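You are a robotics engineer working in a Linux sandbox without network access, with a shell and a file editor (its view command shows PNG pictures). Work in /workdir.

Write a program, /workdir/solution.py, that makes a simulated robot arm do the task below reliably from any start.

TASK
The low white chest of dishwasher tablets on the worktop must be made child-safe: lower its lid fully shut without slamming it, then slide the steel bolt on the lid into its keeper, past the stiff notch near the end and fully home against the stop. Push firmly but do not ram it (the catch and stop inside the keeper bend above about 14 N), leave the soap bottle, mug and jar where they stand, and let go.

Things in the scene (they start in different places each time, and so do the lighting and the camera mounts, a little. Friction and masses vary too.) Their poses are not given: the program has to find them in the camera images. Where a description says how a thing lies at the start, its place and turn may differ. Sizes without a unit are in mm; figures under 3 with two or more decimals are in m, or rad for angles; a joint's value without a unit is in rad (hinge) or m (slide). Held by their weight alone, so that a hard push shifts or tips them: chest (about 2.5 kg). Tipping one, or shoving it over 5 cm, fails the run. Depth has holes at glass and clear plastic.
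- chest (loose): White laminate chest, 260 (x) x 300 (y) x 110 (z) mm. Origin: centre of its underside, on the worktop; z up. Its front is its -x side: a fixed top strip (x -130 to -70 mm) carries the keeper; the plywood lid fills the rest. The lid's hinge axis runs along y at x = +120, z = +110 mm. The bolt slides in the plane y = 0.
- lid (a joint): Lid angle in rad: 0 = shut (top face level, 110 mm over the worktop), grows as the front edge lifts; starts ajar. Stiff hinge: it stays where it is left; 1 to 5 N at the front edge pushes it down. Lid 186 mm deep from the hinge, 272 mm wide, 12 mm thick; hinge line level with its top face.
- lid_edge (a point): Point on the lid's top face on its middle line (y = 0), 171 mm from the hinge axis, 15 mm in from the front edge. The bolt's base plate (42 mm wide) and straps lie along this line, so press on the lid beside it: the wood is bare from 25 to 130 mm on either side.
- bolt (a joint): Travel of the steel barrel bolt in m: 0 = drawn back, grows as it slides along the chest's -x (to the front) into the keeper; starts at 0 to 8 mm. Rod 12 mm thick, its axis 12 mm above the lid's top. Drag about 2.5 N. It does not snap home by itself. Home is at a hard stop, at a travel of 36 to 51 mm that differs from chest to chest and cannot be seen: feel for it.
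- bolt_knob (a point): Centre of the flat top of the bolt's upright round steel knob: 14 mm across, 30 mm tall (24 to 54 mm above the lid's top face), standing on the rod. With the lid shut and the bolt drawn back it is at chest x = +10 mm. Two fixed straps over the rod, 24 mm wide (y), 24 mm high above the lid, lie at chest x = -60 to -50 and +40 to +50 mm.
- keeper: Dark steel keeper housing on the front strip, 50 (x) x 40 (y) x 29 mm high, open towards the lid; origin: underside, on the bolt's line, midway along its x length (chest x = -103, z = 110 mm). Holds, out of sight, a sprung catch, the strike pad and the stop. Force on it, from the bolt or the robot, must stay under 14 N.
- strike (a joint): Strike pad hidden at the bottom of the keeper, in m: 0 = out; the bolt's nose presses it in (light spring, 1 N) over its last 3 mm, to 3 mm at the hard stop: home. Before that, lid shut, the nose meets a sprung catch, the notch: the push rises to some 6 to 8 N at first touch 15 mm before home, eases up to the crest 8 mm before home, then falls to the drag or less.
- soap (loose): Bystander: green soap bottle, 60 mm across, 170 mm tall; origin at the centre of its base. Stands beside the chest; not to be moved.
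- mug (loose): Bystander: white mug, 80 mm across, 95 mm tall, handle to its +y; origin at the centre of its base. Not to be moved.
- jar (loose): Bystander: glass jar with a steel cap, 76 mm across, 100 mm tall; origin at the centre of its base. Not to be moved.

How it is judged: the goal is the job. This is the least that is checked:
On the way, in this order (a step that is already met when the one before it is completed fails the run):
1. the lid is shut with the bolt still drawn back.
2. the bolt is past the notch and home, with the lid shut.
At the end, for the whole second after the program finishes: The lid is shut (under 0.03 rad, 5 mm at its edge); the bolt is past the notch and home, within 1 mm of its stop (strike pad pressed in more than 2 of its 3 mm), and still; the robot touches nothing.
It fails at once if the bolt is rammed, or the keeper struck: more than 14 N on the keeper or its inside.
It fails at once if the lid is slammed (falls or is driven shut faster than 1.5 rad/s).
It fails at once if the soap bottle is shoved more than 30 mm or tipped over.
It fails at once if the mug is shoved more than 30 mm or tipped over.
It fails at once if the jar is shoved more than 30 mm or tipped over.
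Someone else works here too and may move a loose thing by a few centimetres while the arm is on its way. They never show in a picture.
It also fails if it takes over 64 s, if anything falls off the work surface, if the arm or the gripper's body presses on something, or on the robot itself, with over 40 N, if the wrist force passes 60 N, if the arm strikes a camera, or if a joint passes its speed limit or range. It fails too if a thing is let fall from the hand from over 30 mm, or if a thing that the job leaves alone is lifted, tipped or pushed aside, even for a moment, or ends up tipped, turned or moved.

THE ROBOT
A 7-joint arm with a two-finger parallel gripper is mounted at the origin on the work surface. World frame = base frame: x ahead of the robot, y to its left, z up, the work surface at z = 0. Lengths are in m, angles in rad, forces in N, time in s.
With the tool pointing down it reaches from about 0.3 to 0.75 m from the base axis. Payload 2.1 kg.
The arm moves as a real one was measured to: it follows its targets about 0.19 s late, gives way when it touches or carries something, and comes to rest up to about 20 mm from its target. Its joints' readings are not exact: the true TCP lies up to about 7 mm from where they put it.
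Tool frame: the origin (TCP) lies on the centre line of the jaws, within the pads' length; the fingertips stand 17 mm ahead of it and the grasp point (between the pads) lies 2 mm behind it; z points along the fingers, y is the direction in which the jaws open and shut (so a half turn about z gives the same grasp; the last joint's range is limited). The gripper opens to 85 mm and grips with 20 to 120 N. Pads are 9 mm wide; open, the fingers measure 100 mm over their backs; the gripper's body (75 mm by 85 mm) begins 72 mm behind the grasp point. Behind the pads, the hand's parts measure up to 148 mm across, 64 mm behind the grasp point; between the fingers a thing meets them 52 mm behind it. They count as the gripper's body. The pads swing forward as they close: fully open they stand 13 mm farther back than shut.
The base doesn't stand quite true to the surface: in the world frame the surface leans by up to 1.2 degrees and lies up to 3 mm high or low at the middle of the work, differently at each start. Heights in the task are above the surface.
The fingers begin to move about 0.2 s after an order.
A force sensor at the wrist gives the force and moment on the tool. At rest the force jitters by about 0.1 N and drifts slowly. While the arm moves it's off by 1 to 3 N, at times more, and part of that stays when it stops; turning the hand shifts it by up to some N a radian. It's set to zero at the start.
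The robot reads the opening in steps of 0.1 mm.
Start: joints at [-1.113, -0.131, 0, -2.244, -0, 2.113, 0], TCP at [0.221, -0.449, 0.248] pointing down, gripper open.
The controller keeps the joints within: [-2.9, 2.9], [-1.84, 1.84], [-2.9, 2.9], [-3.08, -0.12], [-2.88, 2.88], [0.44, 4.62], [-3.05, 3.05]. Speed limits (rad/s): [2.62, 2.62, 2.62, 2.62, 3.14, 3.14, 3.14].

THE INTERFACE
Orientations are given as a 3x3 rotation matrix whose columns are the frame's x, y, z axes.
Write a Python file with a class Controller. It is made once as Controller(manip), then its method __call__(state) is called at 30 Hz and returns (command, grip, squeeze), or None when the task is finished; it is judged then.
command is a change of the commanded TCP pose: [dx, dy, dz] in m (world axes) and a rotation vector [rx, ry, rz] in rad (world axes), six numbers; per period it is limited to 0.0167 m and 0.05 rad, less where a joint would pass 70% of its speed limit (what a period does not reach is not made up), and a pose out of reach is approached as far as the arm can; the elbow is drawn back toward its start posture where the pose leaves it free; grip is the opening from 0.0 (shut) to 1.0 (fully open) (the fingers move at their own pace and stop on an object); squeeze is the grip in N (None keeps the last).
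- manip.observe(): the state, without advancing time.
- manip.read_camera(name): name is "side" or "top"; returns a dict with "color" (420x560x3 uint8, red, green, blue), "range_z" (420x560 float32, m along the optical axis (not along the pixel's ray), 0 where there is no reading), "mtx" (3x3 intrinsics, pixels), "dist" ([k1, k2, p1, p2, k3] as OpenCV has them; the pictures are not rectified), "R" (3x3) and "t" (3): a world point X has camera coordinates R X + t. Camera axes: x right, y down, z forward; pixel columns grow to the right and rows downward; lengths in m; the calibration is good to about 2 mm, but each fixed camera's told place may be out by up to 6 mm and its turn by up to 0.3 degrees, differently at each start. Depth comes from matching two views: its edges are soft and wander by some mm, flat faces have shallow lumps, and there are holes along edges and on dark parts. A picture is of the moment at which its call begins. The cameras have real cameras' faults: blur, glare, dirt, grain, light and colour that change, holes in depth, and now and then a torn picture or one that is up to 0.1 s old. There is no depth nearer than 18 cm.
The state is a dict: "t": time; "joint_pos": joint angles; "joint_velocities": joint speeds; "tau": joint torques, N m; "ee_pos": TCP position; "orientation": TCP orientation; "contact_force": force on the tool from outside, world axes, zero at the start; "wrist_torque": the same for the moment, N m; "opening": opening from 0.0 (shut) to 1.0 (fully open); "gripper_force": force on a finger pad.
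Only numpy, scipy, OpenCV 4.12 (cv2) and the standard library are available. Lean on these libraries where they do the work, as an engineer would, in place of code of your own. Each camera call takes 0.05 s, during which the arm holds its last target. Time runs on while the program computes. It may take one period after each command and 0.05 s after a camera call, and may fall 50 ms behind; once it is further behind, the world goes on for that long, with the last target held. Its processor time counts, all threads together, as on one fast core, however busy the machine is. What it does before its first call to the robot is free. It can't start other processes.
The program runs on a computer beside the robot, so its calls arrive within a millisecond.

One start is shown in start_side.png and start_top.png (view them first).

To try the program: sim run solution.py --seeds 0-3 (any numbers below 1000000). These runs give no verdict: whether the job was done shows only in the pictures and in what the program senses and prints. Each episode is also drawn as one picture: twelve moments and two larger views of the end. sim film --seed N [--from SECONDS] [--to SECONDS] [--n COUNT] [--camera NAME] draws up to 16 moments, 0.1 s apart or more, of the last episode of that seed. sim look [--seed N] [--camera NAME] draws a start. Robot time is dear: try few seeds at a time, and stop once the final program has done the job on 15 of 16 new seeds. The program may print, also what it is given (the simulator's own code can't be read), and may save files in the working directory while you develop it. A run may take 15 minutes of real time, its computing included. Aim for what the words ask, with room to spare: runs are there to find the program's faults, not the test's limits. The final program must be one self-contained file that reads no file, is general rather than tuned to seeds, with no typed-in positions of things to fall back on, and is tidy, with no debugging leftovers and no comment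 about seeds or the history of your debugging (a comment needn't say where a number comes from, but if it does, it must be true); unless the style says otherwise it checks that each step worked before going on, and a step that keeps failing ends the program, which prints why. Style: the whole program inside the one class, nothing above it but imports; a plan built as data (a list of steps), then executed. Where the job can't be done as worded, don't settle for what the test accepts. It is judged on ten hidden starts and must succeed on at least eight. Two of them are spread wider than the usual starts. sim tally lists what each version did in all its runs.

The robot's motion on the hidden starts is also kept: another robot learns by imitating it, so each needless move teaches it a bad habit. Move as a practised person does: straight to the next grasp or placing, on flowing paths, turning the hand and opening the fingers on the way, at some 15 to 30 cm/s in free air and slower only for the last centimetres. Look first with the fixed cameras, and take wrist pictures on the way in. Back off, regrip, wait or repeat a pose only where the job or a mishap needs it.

View /workdir/start_side.png

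View /workdir/start_top.png

```bash
cd /workdir; ls -la; sim --help; sim run --help; sim look --help; sim film --help; nproc; python3 -c "import cv2,scipy,numpy;print(cv2.__version__,scipy.__version__,numpy.__version__)"; python3 -c "import matplotlib"
```

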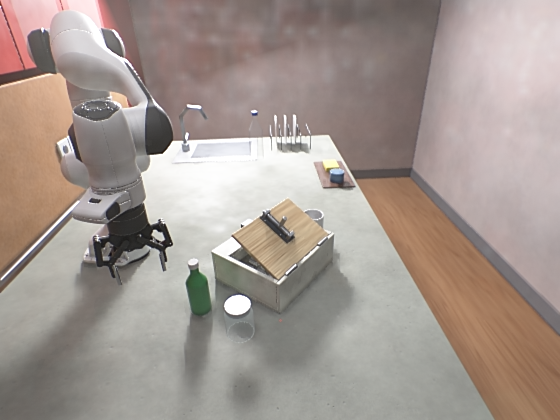

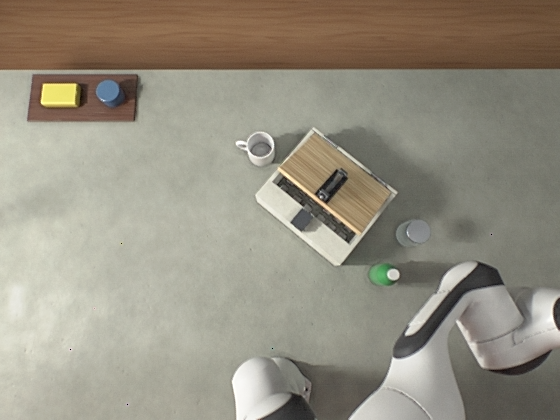

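```text
total 560
drwxr-xr-x  3 agent agent   4096 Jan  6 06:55 .
drwxr-xr-x 23 root  root    4096 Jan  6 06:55 ..
drwxr-xr-x  2 agent agent   4096 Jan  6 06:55 pics
-rw-r--r--  1 agent agent 258181 Jan  1  1970 start_side.png
-rw-r--r--  1 agent agent 296894 Jan  1  1970 start_top.png
usage: sim [-h] {run,look,film,tally} ...

positional arguments:
  {run,look,film,tally}

options:
  -h, --help            show this help message and exit
usage: sim run [-h] [--seeds SEEDS] [--film] program

positional arguments:
  program

options:
  -h, --help     show this help message and exit
  --seeds SEEDS
  --film
usage: sim look [-h] [--seed SEED] [--camera CAMERA]

options:
  -h, --help       show this help message and exit
  --seed SEED
  --camera CAMERA
usage: sim film [-h] [--seed SEED] [--from START] [--to STOP] [--n N]
                [--camera CAMERA]

options:
  -h, --help       show this help message and exit
  --seed SEED
  --from START
  --to STOP
  --n N
  --camera CAMERA
4
4.12.0 1.16.1 2.3.5
Traceback (most recent call last):
  File "<string>", line 1, in <module>
    import matplotlib
ModuleNotFoundError: No module named 'matplotlib'
```

```bash
cd /workdir; mkdir -p data; cat > cap.py <<'E'
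import numpy as np, pickle, os, time
class Controller:
    def __init__(s, manip): s.m=manip
    def __call__(s, st):
        d={'st':st,'f':[{n:s.m.read_camera(n) for n in('top','side')} for i in range(3)]}
        import glob
        n=len(glob.glob('/workdir/data/c*.pkl'))
        fn='/workdir/data/c%x.pkl'%int(abs(d['f'][0]['top']['t'][0])*1e7)
        pickle.dump(d,open(fn,'wb')); print(fn); print(st)
        for n in('top','side'):
            print({k:v for k,v in d['f'][0][n].items() if k not in('color','range_z')})
        return None
E
time sim run cap.py --seeds 0-7 | cut -c1-400 | head -80; ls data pics
```

```text
seed 0: ran (1.6 s)
  peaks (forces smoothed over 0.04 s; joint_speed as a share of its limit): {'wrist_N': 0.04, 'joint_speed': 0.0}
  printed:
    /workdir/data/c1e0d2.pkl
    {'t': 0.0, 'joint_pos': array([-1.11301026e+00, -1.27477260e-01,  1.94854770e-05, -2.24292369e+00,
            1.86831432e-07,  2.11262268e+00,  1.92255950e-05]), 'joint_velocities': array([-0.00068427, -0.00024532, -0.00062409,  0.00014955,  0.00035575,
            0.00109414, -0.00035461]), 'tau': array([-1.33628130e-01, -2.66307110e+01, -2.51265081e-01,  2.34247409e+01,
            6.86151656e-01,  2.47416489e+00, -5.39355804e-03]), 'ee_pos': array([ 0.22101004, -0.44855282,  0.24685627]), 'orientation': array([[ 4.41961460e-01, -8.97033168e-01, -1.25011585e-03],
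           [-8.97029595e-01, -4.41963228e-01,  2.53193840e-03],
           [-2.82373796e-03,  2.37172263e-06, -9.99996013e-01]]), 'contact_force': array([0., 0., 0.]), 'wrist_torque': array([-0.00142898, -0.00092432, -0.00214941]), 'gripper_force': 0.0, 'opening': 0.9999999999999999}
    {'mtx': array([[429.485 ,   0.    , 276.805 ],
           [  0.    , 429.485 , 189.9875],
           [  0.    ,   0.    ,   1.    ]]), 'dist': array([0., 0., 0., 0., 0.]), 'R': array([[-0.02389276, -0.99962507, -0.01337359],
           [-0.97377824,  0.02629819, -0.22597421],
           [ 0.22624118,  0.00762376, -0.97404148]]), 't': array([-0.01230906,  0.55455031,  1.17708641])}
    {'mtx': array([[342.4925 ,   0.     , 279.115  ],
           [  0.     , 342.09875, 208.65125],
           [  0.     ,   0.     ,   1.     ]]), 'dist': array([-0.05472,  0.0615 ,  0.0004 ,  0.00075, -0.02051]), 'R': array([[ 0.99923041, -0.03855358,  0.00722611],
           [-0.01187464, -0.47289941, -0.8810364 ],
           [ 0.03738434,  0.88027255, -0.47299328]]), 't': array([-0.53755283,  0.1277777 ,  1.21297079])}
seed 1: ran (1.6 s)
  peaks (forces smoothed over 0.04 s; joint_speed as a share of its limit): {'wrist_N': 0.06, 'joint_speed': 0.0}
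  printed:
    /workdir/data/c1c249.pkl
    {'t': 0.0, 'joint_pos': array([-1.11299789e+00, -1.27473610e-01,  2.35442397e-06, -2.24293896e+00,
            3.54432134e-06,  2.11265508e+00, -5.29820425e-06]), 'joint_velocities': array([-5.61927414e-04, -2.15050953e-04,  1.06785621e-03,  4.53758296e-04,
            3.77467230e-04,  1.59701470e-04,  2.16491839e-05]), 'tau': array([ 3.98831450e-01, -2.67142579e+01,  3.48982574e-01,  2.34107366e+01,
            7.08594691e-01,  2.47082186e+00, -5.97368861e-03]), 'ee_pos': array([ 0.22100985, -0.44855576,  0.24685027]), 'orientation': array([[ 4.41977779e-01, -8.97025143e-01, -1.23961625e-03],
           [-8.97021597e-01, -4.41979517e-01,  2.52209416e-03],
           [-2.81026687e-03, -2.74702848e-06, -9.99996051e-01]]), 'contact_force': array([0., 0., 0.]), 'wrist_torque': array([ 0.00212106, -0.00485289,  0.00143578]), 'gripper_force': 0.0, 'opening': 0.9999999999999999}
    {'mtx': array([[429.485 ,   0.    , 276.805 ],
           [  0.    , 429.485 , 189.9875],
           [  0.    ,   0.    ,   1.    ]]), 'dist': array([0., 0., 0., 0., 0.]), 'R': array([[-3.84057149e-02, -9.99228653e-01, -8.19141043e-03],
           [-9.75221608e-01,  3.92677845e-02, -2.17717377e-01],
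           [ 2.17871100e-01, -3.73151041e-04, -9.75977482e-01]]), 't': array([0.01152737, 0.55219079, 1.2029025 ])}
    {'mtx': array([[342.4925 ,   0.     , 279.115  ],
           [  0.     , 342.09875, 208.65125],
           [  0.     ,   0.     ,   1.     ]]), 'dist': array([-0.05472,  0.0615 ,  0.0004 ,  0.00075, -0.02051]), 'R': array([[ 0.99760454, -0.05555384, -0.04121834],
           [-0.06334578, -0.49424663, -0.86701072],
           [ 0.02779375,  0.86754484, -0.49658178]]), 't': array([-0.52964575,  0.15469412,  1.2128701 ])}
seed 2: ran (1.6 s)
  peaks (forces smoothed over 0.04 s; joint_speed as a share of its limit): {'wrist_N': 0.06, 'joint_speed': 0.0}
  printed:
    /workdir/data/c42e50.pkl
    {'t': 0.0, 'joint_pos': array([-1.11298140e+00, -1.27463741e-01,  1.02302510e-05, -2.24292413e+00,
           -9.77086944e-06,  2.11266502e+00,  3.01330306e-06]), 'joint_velocities': array([ 4.69869172e-04,  8.46436613e-05,  2.62489328e-04, -5.30052674e-04,
            4.70354602e-05,  4.58217866e-04,  7.36608407e-04]), 'tau': array([-2.58493212e-01, -2.66083968e+01, -4.06068163e-01,  2.34296873e+01,
            6.88207978e-01,  2.47693682e+00, -2.19315959e-02]), 'ee_pos': array([ 0.22102189, -0.44855878,  0.246853  ]), 'orientation': array([[ 4.41998298e-01, -8.97015026e-01, -1.24422208e-03],
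           [-8.97011533e-01, -4.42000049e-01,  2.50321243e-03],
           [-2.79536539e-03,  9.66591952e-06, -9.99996093e-01]]), 'contact_force': array([0., 0., 0.]), 'wrist_torque': array([ 0.00053418,  0.00278686, -0.00151783]), 'gripper_force': 0.0, 'opening': 0.9999999999999999}
    {'mtx': array([[429.485 ,   0.    , 276.805 ],
           [  0.    , 429.485 , 189.9875],
           [  0.    ,   0.    ,   1.    ]]), 'dist': array([0., 0., 0., 0., 0.]), 'R': array([[-0.09441106, -0.99546831, -0.01137564],
           [-0.96787783,  0.09445698, -0.23300298],
           [ 0.23302159, -0.01098783, -0.97240948]]), 't': array([0.0274    , 0.55658285, 1.1971135 ])}
    {'mtx': array([[342.4925 ,   0.     , 279.115  ],
           [  0.     , 342.09875, 208.65125],
           [  0.     ,   0.     ,   1.     ]]), 'dist': array([-0.05472,  0.0615 ,  0.0004 ,  0.00075, -0.02051]), 'R': array([[ 0.99861978, -0.05033306,  0.01500417],
           [-0.01243839, -0.50418906, -0.86350372],
           [ 0.05102772,  0.86212527, -0.50411922]]), 't': array([-0.54743948,  0.11781504,  1.21093598])}
seed 3: ran (1.6 s)
  peaks (forces smoothed over 0.04 s; joint_speed as a share of its limit): {'wrist_N': 0.05, 'joint_speed': 0.0}
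  printed:
    /workdir/data/c70b36.pkl
    {'t': 0.0, 'joint_pos': array([-1.11299323e+00, -1.27491247e-01, -1.99727651e-06, -2.24292944e+00,
            1.98699807e-05,  2.11265153e+00,  6.87522152e-06]), 'joint_velocities': array([ 6.92882160e-05, -1.14358002e-04, -5.00140917e-04,  1.06580637e-04,
            2.19466513e-04,  1.68925092e-04,  3.75406849e-04]), 'tau': array([-5.25706848e-01, -2.69845699e+01, -7.11221850e-01,  2.32946339e+01,
            6.75881092e-01,  2.45458104e+00, -1.25284414e-03]), 'ee_pos': array([ 0.22101487, -0.44855822,  0.24686315]), 'orientation': array([[ 4.41959649e-01, -8.97034107e-01, -1.21613794e-03],
           [-8.97030603e-01, -4.41961322e-01,  2.50733928e-03],
           [-2.78665478e-03, -1.72298380e-05, -9.99996117e-01]]), 'contact_force': array([0., 0., 0.]), 'wrist_torque': array([-0.00141166, -0.00196246, -0.00300094]), 'gripper_force': 0.0, 'opening': 0.9999999999999999}
    {'mtx': array([[429.485 ,   0.    , 276.805 ],
           [  0.    , 429.485 , 189.9875],
           [  0.    ,   0.    ,   1.    ]]), 'dist': array([0., 0., 0., 0., 0.]), 'R': array([[ 0.08897559, -0.99602565,  0.00403026],
           [-0.97153082, -0.08767801, -0.22009185],
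           [ 0.21957049,  0.01566728, -0.97547083]]), 't': array([-0.04616226,  0.52907505,  1.20169481])}
    {'mtx': array([[342.4925 ,   0.     , 279.115  ],
           [  0.     , 342.09875, 208.65125],
           [  0.     ,   0.     ,   1.     ]]), 'dist': array([-0.05472,  0.0615 ,  0.0004 ,  0.00075, -0.02051]), 'R': array([[ 0.99851359, -0.04638348,  0.02862137],
           [ 0.00267578, -0.48277972, -0.87573774],
           [ 0.05443758,  0.87451262, -0.481938  ]]), 't': array([-0.52430579,  0.1202301 ,  1.18256407])}
data:
c1c249.pkl
c1e0d2.pkl
c42e50.pkl
c4b88c.pkl
c6315f.pkl
c70b36.pkl
c7add6.pkl
c880e9.pkl

pics:

real	0m12.942s
user	0m0.030s
sys	0m0.008s
```

```bash
cd /workdir; cat > v.py <<'E'
import pickle,glob,cv2,numpy as np
fs=sorted(glob.glob('data/c*.pkl'),key=lambda f:__import__('os').path.getmtime(f))
print(fs)
for n in('top','side'):
    ims=[pickle.load(open(f,'rb'))['f'][0][n]['color'][...,::-1] for f in fs]
    ims.append(ims[0]*0)
    cv2.imwrite(f'pics/all_{n}.png',np.vstack([np.hstack(ims[i:i+3]) for i in(0,3,6)]))
d=pickle.load(open(fs[0],'rb'))
rows=[]
for n,(y,x) in(('top',(100,220)),('side',(170,180))):
    c=d['f'][0][n]
    v,u=np.mgrid[:420,:560]
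    p=cv2.undistortPoints(np.stack([u,v],-1).reshape(-1,1,2).astype(float),c['mtx'],c['dist']).reshape(420,560,2)
    X=(np.dstack([p,np.ones((420,560))])*c['range_z'][...,None]-c['t'])@c['R']
    z=cv2.applyColorMap(np.clip((X[...,2]+.02)/.28*255,0,255).astype(np.uint8),cv2.COLORMAP_TURBO);z[c['range_z']==0]=0
    rows.append(np.hstack([cv2.resize(a[y:y+190,x:x+210],None,fx=4,fy=4,interpolation=cv2.INTER_NEAREST if a is z else cv2.INTER_CUBIC) for a in(c['color'][...,::-1],z)]))
cv2.imwrite('pics/z.png',np.vstack(rows))
E
python3 v.py
```

View /workdir/pics/all_top.png

View /workdir/pics/all_side.png

View /workdir/pics/z.png

```text
['data/c42e50.pkl', 'data/c1e0d2.pkl', 'data/c70b36.pkl', 'data/c1c249.pkl', 'data/c6315f.pkl', 'data/c7add6.pkl', 'data/c880e9.pkl', 'data/c4b88c.pkl']
```

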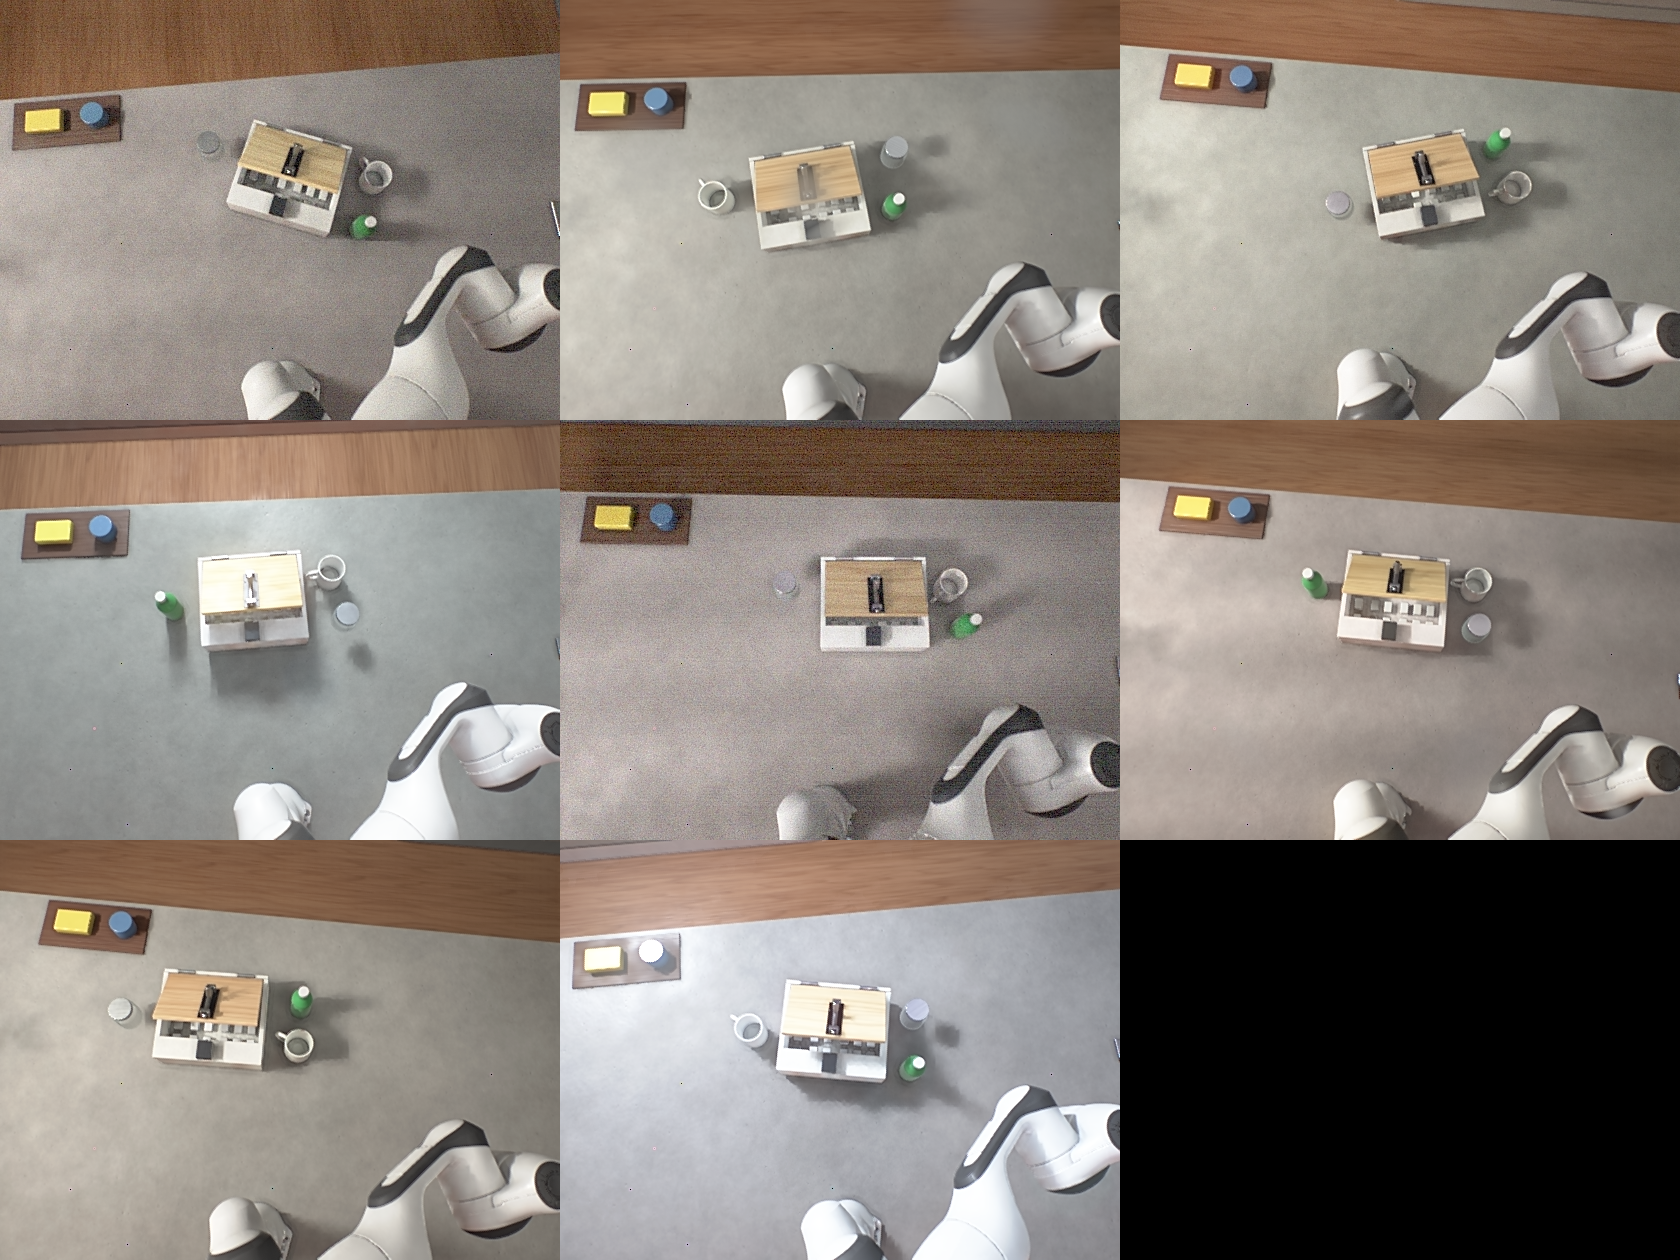

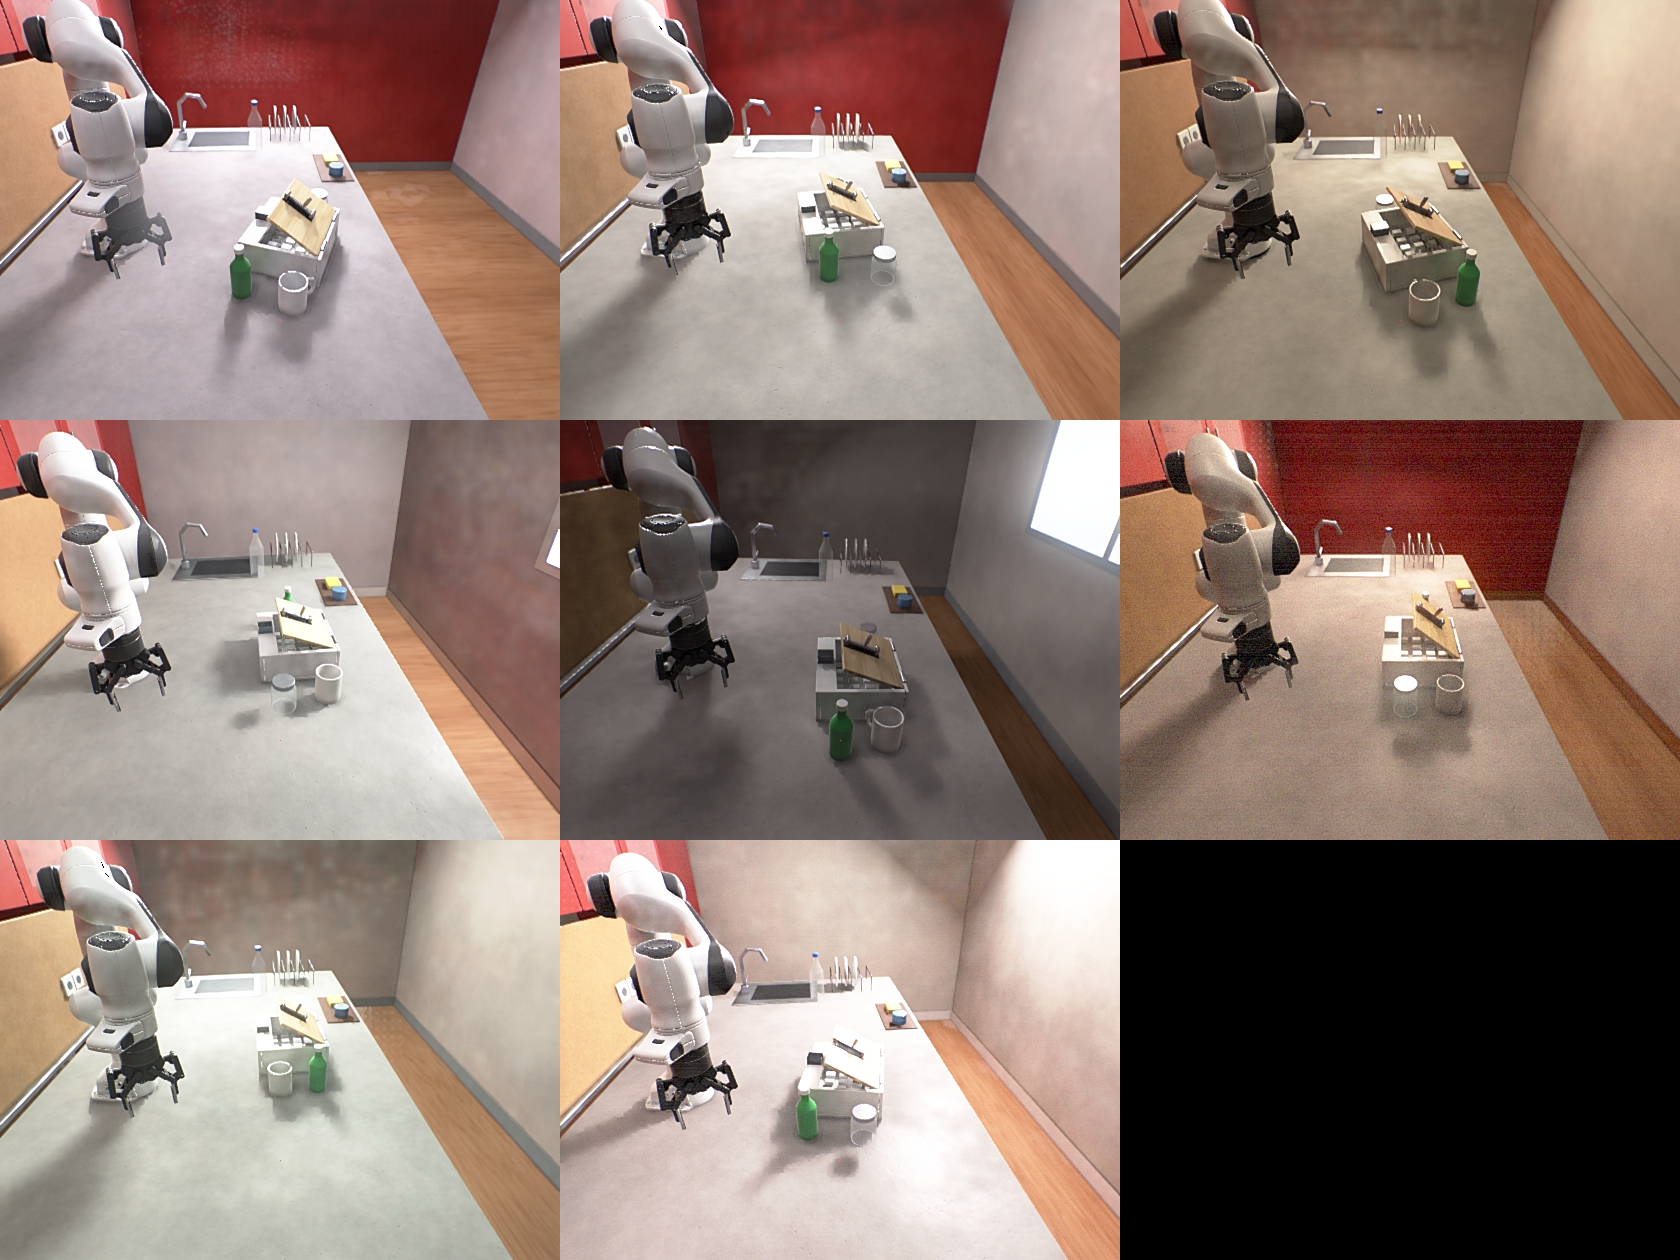

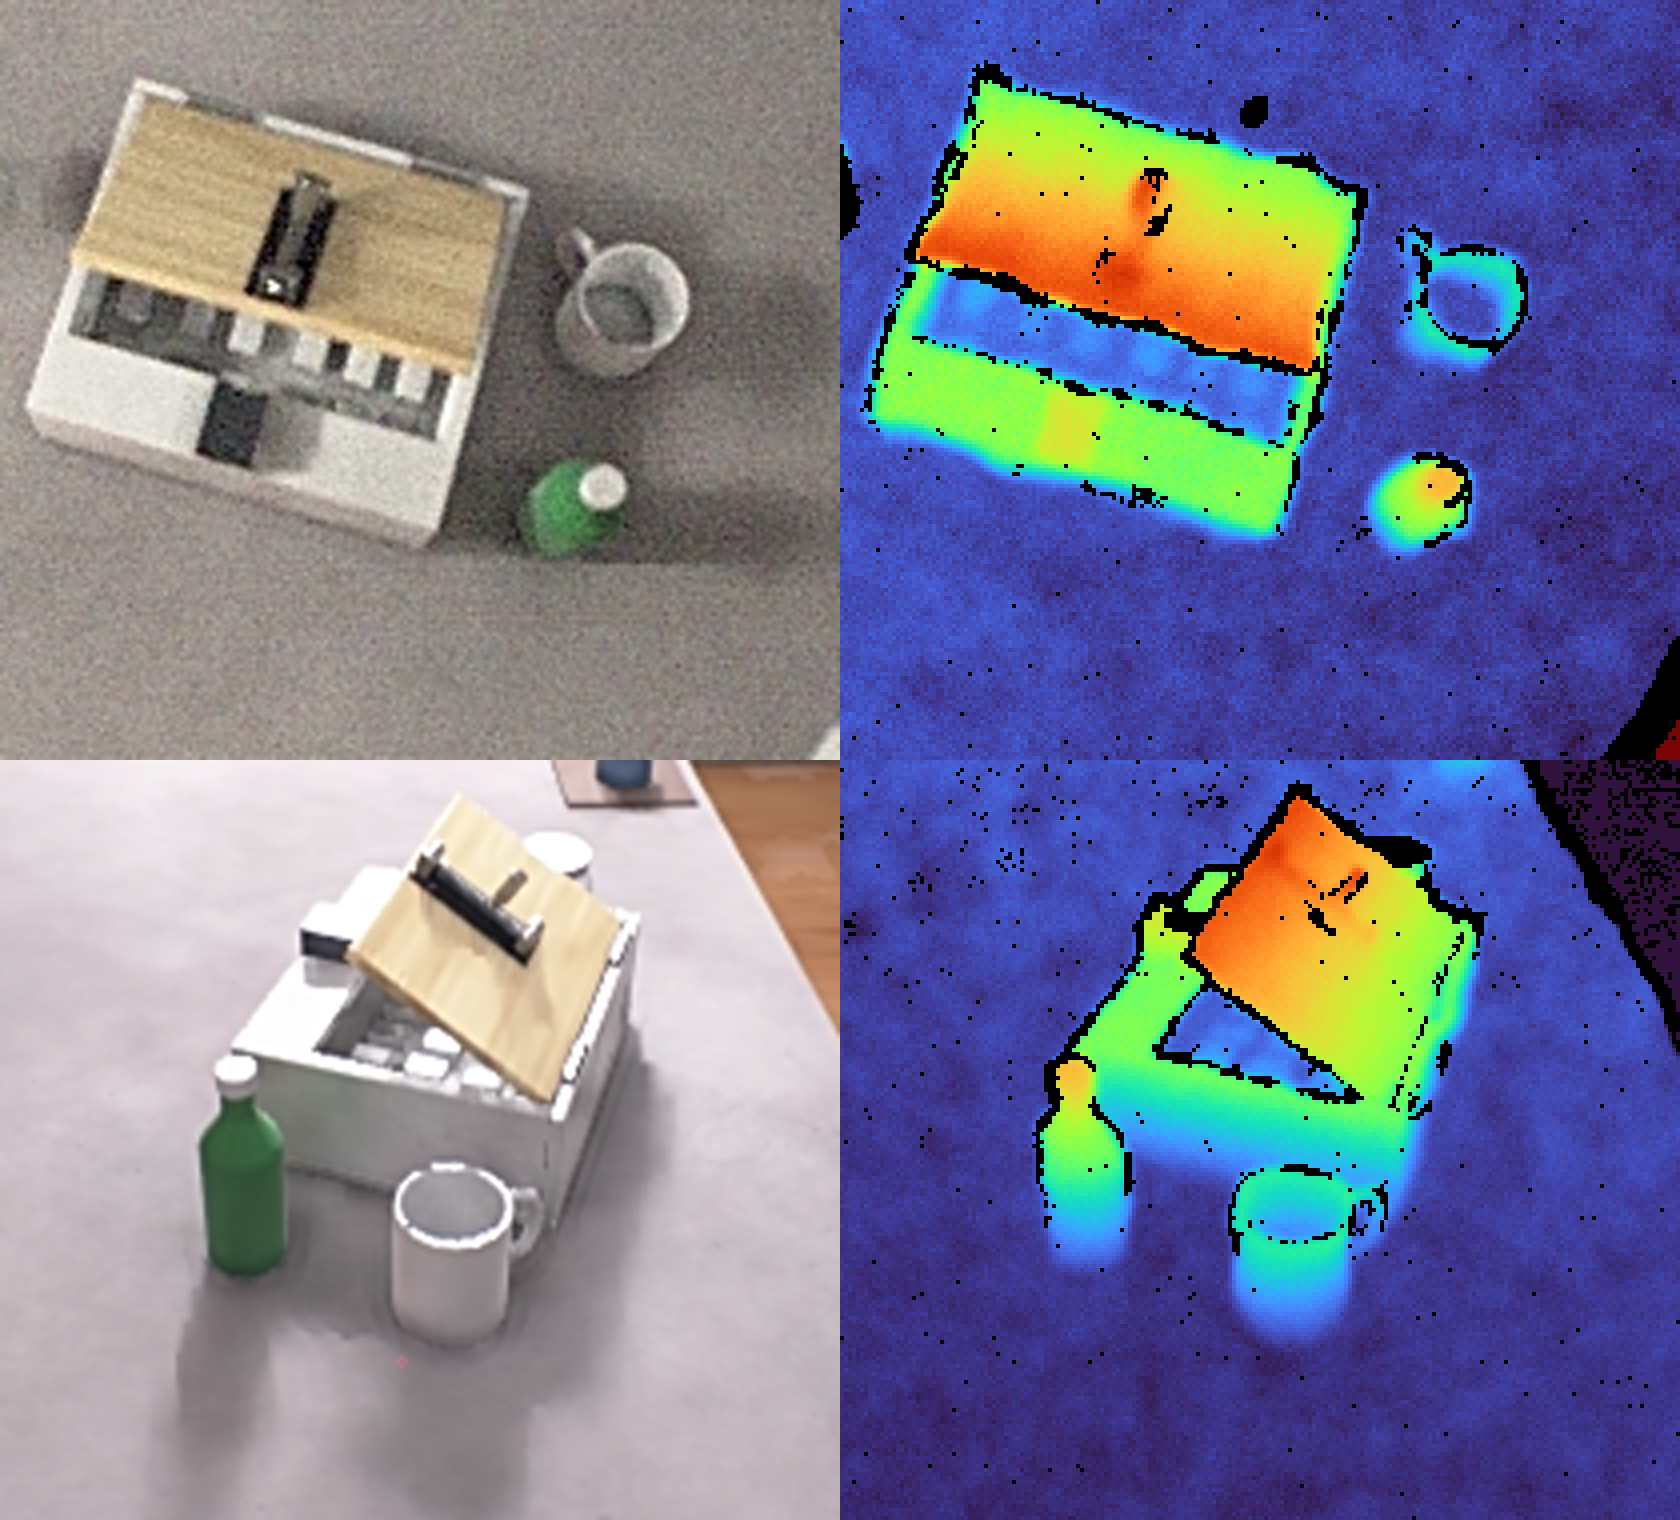

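```bash
cd /workdir; cat > p0.py <<'E'
import pickle,glob,cv2,numpy as np,os
from scipy.optimize import least_squares
fs=sorted(glob.glob('data/c*.pkl'),key=os.path.getmtime)
def cloud(c):
    v,u=np.mgrid[:420,:560]
    p=cv2.undistortPoints(np.stack([u,v],-1).reshape(-1,1,2).astype(float),c['mtx'],c['dist']).reshape(420,560,2)
    return (np.dstack([p,np.ones((420,560))])*c['range_z'][...,None]-c['t'])@c['R']
rows=[]
for f in fs:
    d=pickle.load(open(f,'rb')); r=[]
    for n in('top','side'):
      for k in (0,1):
        c=d['f'][k][n]; X=cloud(c)
        m=(c['range_z']>0)&(abs(X[...,2])<.03)&(X[...,0]>.2)&(X[...,0]<.8)&(abs(X[...,1])<.5)
        P=X[m]; A=np.c_[P[:,0]-.55,P[:,1],np.ones(len(P))]; w=np.ones(len(P),bool)
        for t in(.012,.008,.006,.006):
            co=np.linalg.lstsq(A[w],P[w,2],rcond=None)[0]; w=abs(A@co-P[:,2])<t
        h=X[...,2]-((X[...,0]-.55)*co[0]+X[...,1]*co[1]+co[2])
        s=h[(abs(h-.11)<.01)&(c['range_z']>0)&(X[...,0]>.3)&(X[...,0]<.7)&(abs(X[...,1])<.3)]
        print(f,n,np.round(co*1000,1),'sd',round(np.std(h[m][w])*1000,2),'strip',round(np.median(s)*1000,1),np.round(-c['t']@c['R'],3))
        r.append(cv2.applyColorMap(np.clip((h+.01)/.02*255,0,255).astype(np.uint8),cv2.COLORMAP_TURBO))
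    rows.append(np.hstack(r))
cv2.imwrite('pics/z.png',np.vstack(rows[:3]))
E
python3 p0.py
```

View /workdir/pics/z.png

```text
data/c42e50.pkl top [ 6.6 14.   1.7] sd 2.87 strip 109.0 [ 0.262 -0.012  1.294]
data/c42e50.pkl top [ 5.9 14.4  1.6] sd 2.86 strip 110.4 [ 0.262 -0.012  1.294]
data/c42e50.pkl side [ 7.1 16.7 -1.4] sd 2.27 strip 109.3 [ 0.486 -1.012  0.72 ]
data/c42e50.pkl side [ 6.8 15.7 -1.8] sd 2.29 strip 109.2 [ 0.486 -1.012  0.72 ]
data/c1e0d2.pkl top [ 0.9 12.5  1.3] sd 2.82 strip 110.6 [ 0.273 -0.036  1.272]
data/c1e0d2.pkl top [ 0.1 12.6  1.2] sd 2.82 strip 110.2 [ 0.273 -0.036  1.272]
data/c1e0d2.pkl side [-6.4 12.8  1.1] sd 2.26 strip 109.9 [ 0.493 -1.028  0.69 ]
data/c1e0d2.pkl side [-6.8 13.9  1.4] sd 2.32 strip 109.7 [ 0.493 -1.028  0.69 ]
data/c70b36.pkl top [20.3  2.3 -2.8] sd 2.88 strip 110.3 [ 0.254 -0.018  1.289]
data/c70b36.pkl top [19.9  2.5 -2.9] sd 2.85 strip 110.1 [ 0.254 -0.018  1.289]
data/c70b36.pkl side [ 21.1  -0.2 -11.3] sd 2.2 strip 109.2 [ 0.459 -1.     0.69 ]
data/c70b36.pkl side [ 20.2   0.6 -11. ] sd 2.24 strip 109.5 [ 0.459 -1.     0.69 ]
data/c1c249.pkl top [-18.6   4.6  -0.1] sd 2.85 strip 110.6 [ 0.277 -0.01   1.294]
data/c1c249.pkl top [-18.9   4.3  -0. ] sd 2.86 strip 111.0 [ 0.277 -0.01   1.294]
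data/c1c249.pkl side [-19.3  -1.2  -2.2] sd 2.33 strip 108.2 [ 0.504 -1.005  0.715]
data/c1c249.pkl side [-19.3  -1.6  -2.4] sd 2.33 strip 108.9 [ 0.504 -1.005  0.715]
data/c6315f.pkl top [-13.4  -1.    2.3] sd 2.81 strip 110.4 [ 0.311 -0.03   1.289]
data/c6315f.pkl top [-13.4  -0.7   2.3] sd 2.81 strip 111.2 [ 0.311 -0.03   1.289]
data/c6315f.pkl side [-10.4   3.1   3.7] sd 2.32 strip 108.9 [ 0.503 -1.022  0.711]
data/c6315f.pkl side [-11.2   3.3   3.7] sd 2.39 strip 109.2 [ 0.503 -1.022  0.711]
data/c7add6.pkl top [-13.3  -3.6   4.1] sd 2.86 strip 109.0 [ 0.272 -0.02   1.3  ]
data/c7add6.pkl top [-13.4  -3.8   4. ] sd 2.86 strip 109.1 [ 0.272 -0.02   1.3  ]
data/c7add6.pkl side [-15.2  -0.3   0.2] sd 2.35 strip 109.2 [ 0.517 -1.031  0.734]
data/c7add6.pkl side [-14.2  -0.5   0.2] sd 2.33 strip 108.6 [ 0.517 -1.031  0.734]
data/c880e9.pkl top [13.9 15.5  2.8] sd 2.83 strip 109.6 [ 0.24  -0.041  1.273]
data/c880e9.pkl top [13.8 15.   2.8] sd 2.84 strip 109.7 [ 0.24  -0.041  1.273]
data/c880e9.pkl side [ 9.1 16.5  2. ] sd 2.32 strip 108.3 [ 0.468 -1.036  0.704]
data/c880e9.pkl side [ 9.1 16.3  1.9] sd 2.34 strip 108.3 [ 0.468 -1.036  0.704]
data/c4b88c.pkl top [-0.1 17.7  1.3] sd 2.84 strip 109.4 [ 0.266 -0.021  1.28 ]
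data/c4b88c.pkl top [-0.1 17.5  1.2] sd 2.84 strip 109.1 [ 0.266 -0.021  1.28 ]
data/c4b88c.pkl side [ 0.7 19.7  1.3] sd 2.28 strip 108.5 [ 0.476 -1.021  0.701]
data/c4b88c.pkl side [ 1.5 20.2  1.4] sd 2.32 strip 108.7 [ 0.476 -1.021  0.701]
```

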